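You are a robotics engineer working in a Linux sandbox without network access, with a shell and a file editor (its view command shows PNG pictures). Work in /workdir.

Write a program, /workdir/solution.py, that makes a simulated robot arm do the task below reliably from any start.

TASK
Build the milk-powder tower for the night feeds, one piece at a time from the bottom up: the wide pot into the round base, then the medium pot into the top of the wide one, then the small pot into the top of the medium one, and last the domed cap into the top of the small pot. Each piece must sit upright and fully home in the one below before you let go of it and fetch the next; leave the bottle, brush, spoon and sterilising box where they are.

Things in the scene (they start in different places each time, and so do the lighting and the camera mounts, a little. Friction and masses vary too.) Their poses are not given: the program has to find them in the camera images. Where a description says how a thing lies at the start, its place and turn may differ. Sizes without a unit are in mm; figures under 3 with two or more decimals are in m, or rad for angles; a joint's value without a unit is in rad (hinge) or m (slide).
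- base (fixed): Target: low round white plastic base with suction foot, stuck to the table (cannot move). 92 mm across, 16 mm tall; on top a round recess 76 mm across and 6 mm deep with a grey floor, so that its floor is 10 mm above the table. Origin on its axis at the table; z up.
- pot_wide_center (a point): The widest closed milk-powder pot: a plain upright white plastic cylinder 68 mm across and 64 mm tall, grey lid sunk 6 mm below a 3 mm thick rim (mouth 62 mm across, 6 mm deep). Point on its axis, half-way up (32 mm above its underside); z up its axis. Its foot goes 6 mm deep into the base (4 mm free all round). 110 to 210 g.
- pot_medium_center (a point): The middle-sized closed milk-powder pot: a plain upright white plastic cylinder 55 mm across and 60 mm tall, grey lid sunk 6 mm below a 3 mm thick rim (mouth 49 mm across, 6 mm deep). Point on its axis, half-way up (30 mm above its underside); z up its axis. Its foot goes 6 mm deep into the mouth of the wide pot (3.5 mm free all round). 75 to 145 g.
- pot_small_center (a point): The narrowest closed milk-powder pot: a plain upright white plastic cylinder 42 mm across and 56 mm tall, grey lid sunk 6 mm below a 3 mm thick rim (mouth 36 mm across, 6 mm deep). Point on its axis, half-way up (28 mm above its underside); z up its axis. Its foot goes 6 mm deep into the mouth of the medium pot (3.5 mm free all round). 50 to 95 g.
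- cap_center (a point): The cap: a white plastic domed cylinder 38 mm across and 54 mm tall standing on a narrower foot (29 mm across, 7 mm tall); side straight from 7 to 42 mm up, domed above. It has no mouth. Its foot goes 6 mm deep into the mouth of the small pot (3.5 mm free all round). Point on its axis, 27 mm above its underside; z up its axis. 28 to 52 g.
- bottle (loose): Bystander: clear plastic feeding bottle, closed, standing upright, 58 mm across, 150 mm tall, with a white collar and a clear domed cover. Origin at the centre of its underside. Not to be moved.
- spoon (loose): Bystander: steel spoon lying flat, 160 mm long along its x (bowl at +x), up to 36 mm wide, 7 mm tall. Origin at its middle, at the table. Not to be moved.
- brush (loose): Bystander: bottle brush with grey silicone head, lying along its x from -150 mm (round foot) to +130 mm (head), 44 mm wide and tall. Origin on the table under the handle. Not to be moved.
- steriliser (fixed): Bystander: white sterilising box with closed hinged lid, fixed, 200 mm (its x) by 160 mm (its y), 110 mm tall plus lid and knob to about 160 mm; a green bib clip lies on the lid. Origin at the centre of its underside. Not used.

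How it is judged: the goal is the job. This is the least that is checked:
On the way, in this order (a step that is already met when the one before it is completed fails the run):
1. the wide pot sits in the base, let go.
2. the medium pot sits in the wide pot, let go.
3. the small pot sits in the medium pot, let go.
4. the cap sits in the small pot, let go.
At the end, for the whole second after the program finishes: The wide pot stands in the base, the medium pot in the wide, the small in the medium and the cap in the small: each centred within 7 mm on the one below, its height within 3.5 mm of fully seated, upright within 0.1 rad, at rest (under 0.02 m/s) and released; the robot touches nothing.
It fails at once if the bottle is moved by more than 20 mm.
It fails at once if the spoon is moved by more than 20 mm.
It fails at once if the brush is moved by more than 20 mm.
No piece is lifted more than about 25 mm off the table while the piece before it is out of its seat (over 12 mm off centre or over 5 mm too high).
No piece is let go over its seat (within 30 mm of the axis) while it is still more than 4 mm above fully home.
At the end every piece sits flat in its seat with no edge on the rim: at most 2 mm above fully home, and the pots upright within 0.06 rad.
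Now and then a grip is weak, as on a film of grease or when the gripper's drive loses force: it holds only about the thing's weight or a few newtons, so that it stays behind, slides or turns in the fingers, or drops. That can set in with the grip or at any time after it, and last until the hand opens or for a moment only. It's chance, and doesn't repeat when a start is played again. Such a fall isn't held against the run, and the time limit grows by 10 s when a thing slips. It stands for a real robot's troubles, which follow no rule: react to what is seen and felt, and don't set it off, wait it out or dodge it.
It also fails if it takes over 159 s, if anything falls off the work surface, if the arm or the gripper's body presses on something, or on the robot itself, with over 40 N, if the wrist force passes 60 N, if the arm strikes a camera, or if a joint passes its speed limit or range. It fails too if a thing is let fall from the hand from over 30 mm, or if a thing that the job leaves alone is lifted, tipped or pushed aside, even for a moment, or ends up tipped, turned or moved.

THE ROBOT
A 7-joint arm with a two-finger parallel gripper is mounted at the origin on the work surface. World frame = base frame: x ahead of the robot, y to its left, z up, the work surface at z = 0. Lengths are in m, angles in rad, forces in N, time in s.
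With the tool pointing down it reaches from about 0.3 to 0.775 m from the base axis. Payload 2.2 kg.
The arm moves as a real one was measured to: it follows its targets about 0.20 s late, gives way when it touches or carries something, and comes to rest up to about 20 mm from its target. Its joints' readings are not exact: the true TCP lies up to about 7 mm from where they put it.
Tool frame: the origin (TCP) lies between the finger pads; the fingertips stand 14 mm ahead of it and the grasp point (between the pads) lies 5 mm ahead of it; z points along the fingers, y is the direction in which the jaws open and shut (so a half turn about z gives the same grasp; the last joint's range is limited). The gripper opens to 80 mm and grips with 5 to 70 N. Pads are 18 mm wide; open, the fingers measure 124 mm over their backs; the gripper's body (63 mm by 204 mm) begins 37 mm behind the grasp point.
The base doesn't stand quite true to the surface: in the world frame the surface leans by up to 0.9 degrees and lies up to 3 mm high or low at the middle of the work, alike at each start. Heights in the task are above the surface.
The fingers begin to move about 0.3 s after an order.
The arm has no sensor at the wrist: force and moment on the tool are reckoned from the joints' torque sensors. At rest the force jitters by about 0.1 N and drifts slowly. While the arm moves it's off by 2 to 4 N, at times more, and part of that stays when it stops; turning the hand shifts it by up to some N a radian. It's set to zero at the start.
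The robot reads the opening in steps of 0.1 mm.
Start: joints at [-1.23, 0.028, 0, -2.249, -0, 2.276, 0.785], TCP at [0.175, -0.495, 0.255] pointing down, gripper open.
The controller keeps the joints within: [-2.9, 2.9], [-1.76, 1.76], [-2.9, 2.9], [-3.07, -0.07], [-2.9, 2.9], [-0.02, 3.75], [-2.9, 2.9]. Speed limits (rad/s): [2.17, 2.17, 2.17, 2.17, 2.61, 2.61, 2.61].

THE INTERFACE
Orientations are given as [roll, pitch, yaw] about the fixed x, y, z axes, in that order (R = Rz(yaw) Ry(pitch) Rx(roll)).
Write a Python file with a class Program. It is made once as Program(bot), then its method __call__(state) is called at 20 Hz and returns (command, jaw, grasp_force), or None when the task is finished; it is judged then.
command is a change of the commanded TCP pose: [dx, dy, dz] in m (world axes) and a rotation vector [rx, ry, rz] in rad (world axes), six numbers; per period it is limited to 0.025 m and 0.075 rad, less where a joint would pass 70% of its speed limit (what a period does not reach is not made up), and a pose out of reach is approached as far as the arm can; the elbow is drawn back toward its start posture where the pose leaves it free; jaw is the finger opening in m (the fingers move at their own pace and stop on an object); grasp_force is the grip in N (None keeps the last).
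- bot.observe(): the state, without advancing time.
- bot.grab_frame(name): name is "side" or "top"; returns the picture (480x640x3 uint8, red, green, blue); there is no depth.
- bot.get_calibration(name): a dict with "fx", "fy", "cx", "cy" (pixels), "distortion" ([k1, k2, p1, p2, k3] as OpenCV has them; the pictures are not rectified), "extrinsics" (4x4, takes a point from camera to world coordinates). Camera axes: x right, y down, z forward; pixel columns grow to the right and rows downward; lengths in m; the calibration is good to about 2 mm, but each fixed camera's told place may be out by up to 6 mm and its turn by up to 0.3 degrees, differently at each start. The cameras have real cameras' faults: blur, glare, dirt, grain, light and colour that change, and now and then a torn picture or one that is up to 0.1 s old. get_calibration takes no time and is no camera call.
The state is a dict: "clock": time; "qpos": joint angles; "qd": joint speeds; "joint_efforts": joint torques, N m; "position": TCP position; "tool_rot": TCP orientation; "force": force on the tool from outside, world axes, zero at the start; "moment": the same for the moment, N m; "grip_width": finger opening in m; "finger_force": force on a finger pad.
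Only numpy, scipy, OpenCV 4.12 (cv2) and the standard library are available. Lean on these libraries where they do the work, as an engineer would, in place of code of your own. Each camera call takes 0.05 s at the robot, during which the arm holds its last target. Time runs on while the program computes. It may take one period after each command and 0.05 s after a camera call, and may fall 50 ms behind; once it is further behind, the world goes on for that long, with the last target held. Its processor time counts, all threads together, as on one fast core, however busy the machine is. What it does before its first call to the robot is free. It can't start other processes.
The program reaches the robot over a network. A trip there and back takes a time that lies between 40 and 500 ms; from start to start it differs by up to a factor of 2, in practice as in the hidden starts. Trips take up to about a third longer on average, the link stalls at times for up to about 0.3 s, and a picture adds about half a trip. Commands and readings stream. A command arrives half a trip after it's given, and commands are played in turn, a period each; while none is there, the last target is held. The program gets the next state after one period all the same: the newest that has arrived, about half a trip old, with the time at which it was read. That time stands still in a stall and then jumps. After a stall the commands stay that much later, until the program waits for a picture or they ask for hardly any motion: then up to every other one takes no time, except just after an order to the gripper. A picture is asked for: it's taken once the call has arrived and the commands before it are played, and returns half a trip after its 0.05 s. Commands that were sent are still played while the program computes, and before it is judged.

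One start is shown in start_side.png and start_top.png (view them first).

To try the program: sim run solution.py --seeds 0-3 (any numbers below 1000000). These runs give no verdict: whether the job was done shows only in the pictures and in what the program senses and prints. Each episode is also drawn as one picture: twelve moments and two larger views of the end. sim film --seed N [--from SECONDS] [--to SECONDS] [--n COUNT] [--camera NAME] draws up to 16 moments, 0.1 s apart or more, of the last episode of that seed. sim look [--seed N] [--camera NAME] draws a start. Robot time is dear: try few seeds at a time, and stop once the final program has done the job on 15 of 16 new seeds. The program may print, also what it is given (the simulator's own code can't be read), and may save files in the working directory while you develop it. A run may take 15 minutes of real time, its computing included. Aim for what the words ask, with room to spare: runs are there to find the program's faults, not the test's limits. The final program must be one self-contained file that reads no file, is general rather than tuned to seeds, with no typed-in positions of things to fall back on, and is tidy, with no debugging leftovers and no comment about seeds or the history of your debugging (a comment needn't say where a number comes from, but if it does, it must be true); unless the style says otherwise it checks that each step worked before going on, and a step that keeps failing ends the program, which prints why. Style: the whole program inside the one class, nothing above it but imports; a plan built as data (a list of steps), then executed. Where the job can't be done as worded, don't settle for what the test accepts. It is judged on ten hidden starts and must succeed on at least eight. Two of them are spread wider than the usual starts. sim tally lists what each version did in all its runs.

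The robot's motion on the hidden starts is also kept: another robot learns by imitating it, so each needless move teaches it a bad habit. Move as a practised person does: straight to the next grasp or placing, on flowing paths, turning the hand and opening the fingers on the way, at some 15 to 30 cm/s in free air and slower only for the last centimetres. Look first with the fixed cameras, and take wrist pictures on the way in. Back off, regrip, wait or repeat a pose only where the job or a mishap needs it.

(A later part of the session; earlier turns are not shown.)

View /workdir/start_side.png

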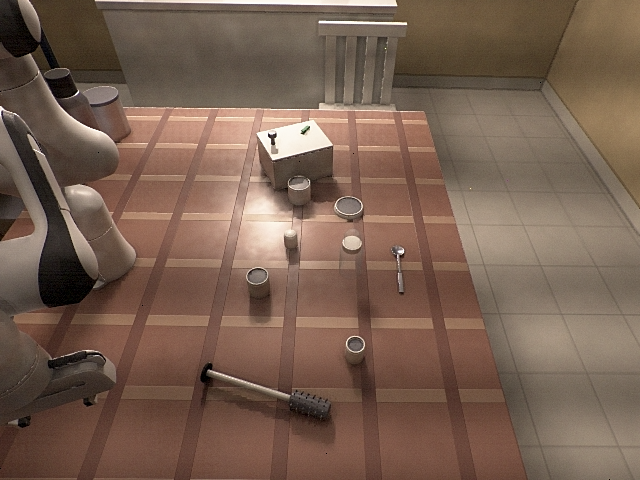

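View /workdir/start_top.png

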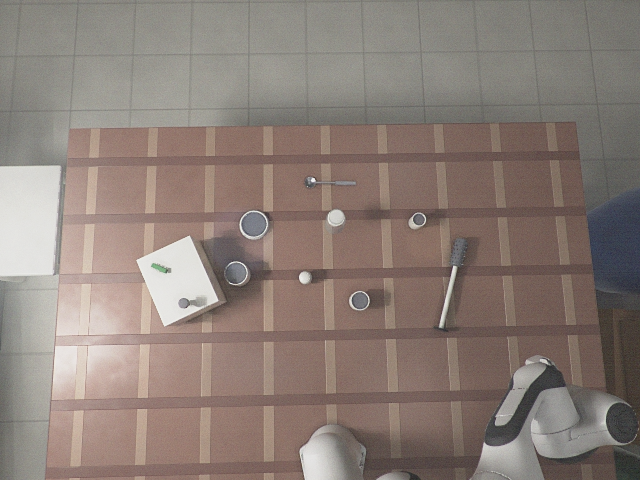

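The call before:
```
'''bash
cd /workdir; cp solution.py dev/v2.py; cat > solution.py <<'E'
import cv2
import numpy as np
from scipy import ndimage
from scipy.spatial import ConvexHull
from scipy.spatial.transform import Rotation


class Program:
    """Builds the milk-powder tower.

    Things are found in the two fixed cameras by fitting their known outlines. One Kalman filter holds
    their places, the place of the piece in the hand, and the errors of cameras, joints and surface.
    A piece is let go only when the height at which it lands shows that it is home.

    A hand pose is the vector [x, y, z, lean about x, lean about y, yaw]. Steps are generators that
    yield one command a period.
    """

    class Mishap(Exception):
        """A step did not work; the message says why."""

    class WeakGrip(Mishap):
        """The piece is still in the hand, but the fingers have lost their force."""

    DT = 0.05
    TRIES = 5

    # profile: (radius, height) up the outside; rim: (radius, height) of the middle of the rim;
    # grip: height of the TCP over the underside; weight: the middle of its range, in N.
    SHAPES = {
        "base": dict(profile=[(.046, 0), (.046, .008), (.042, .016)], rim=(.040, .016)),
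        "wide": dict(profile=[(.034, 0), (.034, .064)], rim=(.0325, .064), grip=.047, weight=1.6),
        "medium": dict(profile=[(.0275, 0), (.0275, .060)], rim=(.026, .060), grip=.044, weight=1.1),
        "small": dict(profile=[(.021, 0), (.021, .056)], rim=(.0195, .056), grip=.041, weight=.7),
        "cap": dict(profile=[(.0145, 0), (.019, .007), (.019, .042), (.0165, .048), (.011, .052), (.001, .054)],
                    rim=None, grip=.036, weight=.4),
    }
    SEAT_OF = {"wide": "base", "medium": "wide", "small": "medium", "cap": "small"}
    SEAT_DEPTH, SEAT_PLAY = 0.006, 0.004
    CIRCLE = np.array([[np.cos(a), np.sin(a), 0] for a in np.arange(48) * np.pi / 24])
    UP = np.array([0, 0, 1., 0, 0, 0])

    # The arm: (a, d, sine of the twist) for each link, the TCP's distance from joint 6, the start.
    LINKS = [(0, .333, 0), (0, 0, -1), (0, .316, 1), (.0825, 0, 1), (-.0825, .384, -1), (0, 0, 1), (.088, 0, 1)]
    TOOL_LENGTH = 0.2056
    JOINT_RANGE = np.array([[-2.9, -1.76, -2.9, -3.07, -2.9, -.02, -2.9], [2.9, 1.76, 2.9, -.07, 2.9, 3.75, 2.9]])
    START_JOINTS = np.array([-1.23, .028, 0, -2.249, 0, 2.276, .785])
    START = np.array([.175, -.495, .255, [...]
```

View /workdir/dev/z.png

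```text
0 0.40 ba:0.76 ba:0.60 wi:0.71 wi:0.72 me:0.75 me:0.62 sm:0.79 sm:0.79 ca:0.66 ca:0.75
1 0.37 ba:0.73 ba:0.54 wi:0.75 wi:0.77 me:0.69 me:0.74 sm:0.62 sm:0.78 ca:0.68 ca:0.75
2 0.35 ba:0.77 ba:0.64 wi:0.81 wi:0.71 me:0.77 me:0.64 sm:0.72 sm:0.65 ca:0.73 ca:0.71
3 0.34 ba:0.76 ba:0.59 wi:0.75 wi:0.59 me:0.75 me:0.75 sm:0.68 sm:0.80 ca:0.71 ca:0.65
4 0.34 ba:0.75 ba:0.60 wi:0.71 wi:0.68 me:0.83 me:0.70 sm:0.76 sm:0.72 ca:0.66 ca:0.67
5 0.37 ba:0.76 ba:0.70 wi:0.74 wi:0.70 me:0.74 me:0.64 sm:0.68 sm:0.69 ca:0.71 ca:0.70
6 0.33 ba:0.77 ba:0.60 wi:0.79 wi:0.66 me:0.75 me:0.69 sm:0.71 sm:0.71 ca:0.65 ca:0.69
7 0.36 ba:0.79 ba:0.64 wi:0.72 wi:0.69 me:0.78 me:0.65 sm:0.73 sm:0.77 ca:0.73 ca:0.62
8 0.35 ba:0.77 ba:0.63 wi:0.81 wi:0.66 me:0.82 me:0.67 sm:0.69 sm:0.68 ca:0.71 ca:0.68
9 0.33 ba:0.75 ba:0.43 wi:0.72 wi:0.47 me:0.76 me:0.66 sm:0.71 sm:0.66 ca:0.71 ca:0.69
10 0.32 ba:0.78 ba:0.57 wi:0.78 wi:0.62 me:0.72 me:0.71 sm:0.72 sm:0.73 ca:0.78 ca:0.49
11 0.33 ba:0.70 ba:0.65 wi:0.73 wi:0.65 me:0.71 me:0.69 sm:0.63 sm:0.74 ca:0.68 ca:0.82
12 0.32 ba:0.79 ba:0.78 wi:0.75 wi:0.74 me:0.75 me:0.71 sm:0.67 sm:0.73 ca:0.70 ca:0.75
13 0.33 ba:0.78 ba:0.46 wi:0.75 wi:0.49 me:0.86 me:0.71 sm:0.72 sm:0.71 ca:0.68 ca:0.77
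14 0.32 ba:0.77 ba:0.66 wi:0.75 wi:0.75 me:0.77 me:0.64 sm:0.69 sm:0.64 ca:0.72 ca:0.65
15 0.32 ba:0.77 ba:0.66 wi:0.72 wi:0.68 me:0.73 me:0.56 sm:0.65 sm:0.67 ca:0.73 ca:0.79
16 0.33 ba:0.76 ba:0.62 wi:0.71 wi:0.64 me:0.69 me:0.70 sm:0.78 sm:0.62 ca:0.70 ca:0.74
17 0.33 ba:0.76 ba:0.62 wi:0.72 wi:0.64 me:0.70 me:0.70 sm:0.72 sm:0.69 ca:0.71 ca:0.66
18 0.29 ba:0.69 ba:0.72 wi:0.78 wi:0.73 me:0.74 me:0.67 sm:0.74 sm:0.63 ca:0.78 ca:0.77
19 0.30 ba:0.76 ba:0.64 wi:0.69 wi:0.74 me:0.83 me:0.69 sm:0.69 sm:0.66 ca:0.75 ca:0.72
20 0.30 ba:0.77 ba:0.58 wi:0.80 wi:0.63 me:0.72 me:0.63 sm:0.65 sm:0.81 ca:0.74 ca:0.72
21 0.30 ba:0.80 ba:0.45 wi:0.75 wi:0.48 me:0.75 me:0.67 sm:0.79 sm:0.79 ca:0.70 ca:0.68
22 0.29 ba:0.78 ba:0.70 wi:0.74 wi:0.73 me:0.80 me:0.67 sm:0.69 sm:0.68 ca:0.75 ca:0.81
23 0.30 ba:0.74 ba:0.63 wi:0.78 wi:0.65 me:0.87 me:0.77 sm:0.73 sm:0.75 ca:0.74 ca:0.70
```

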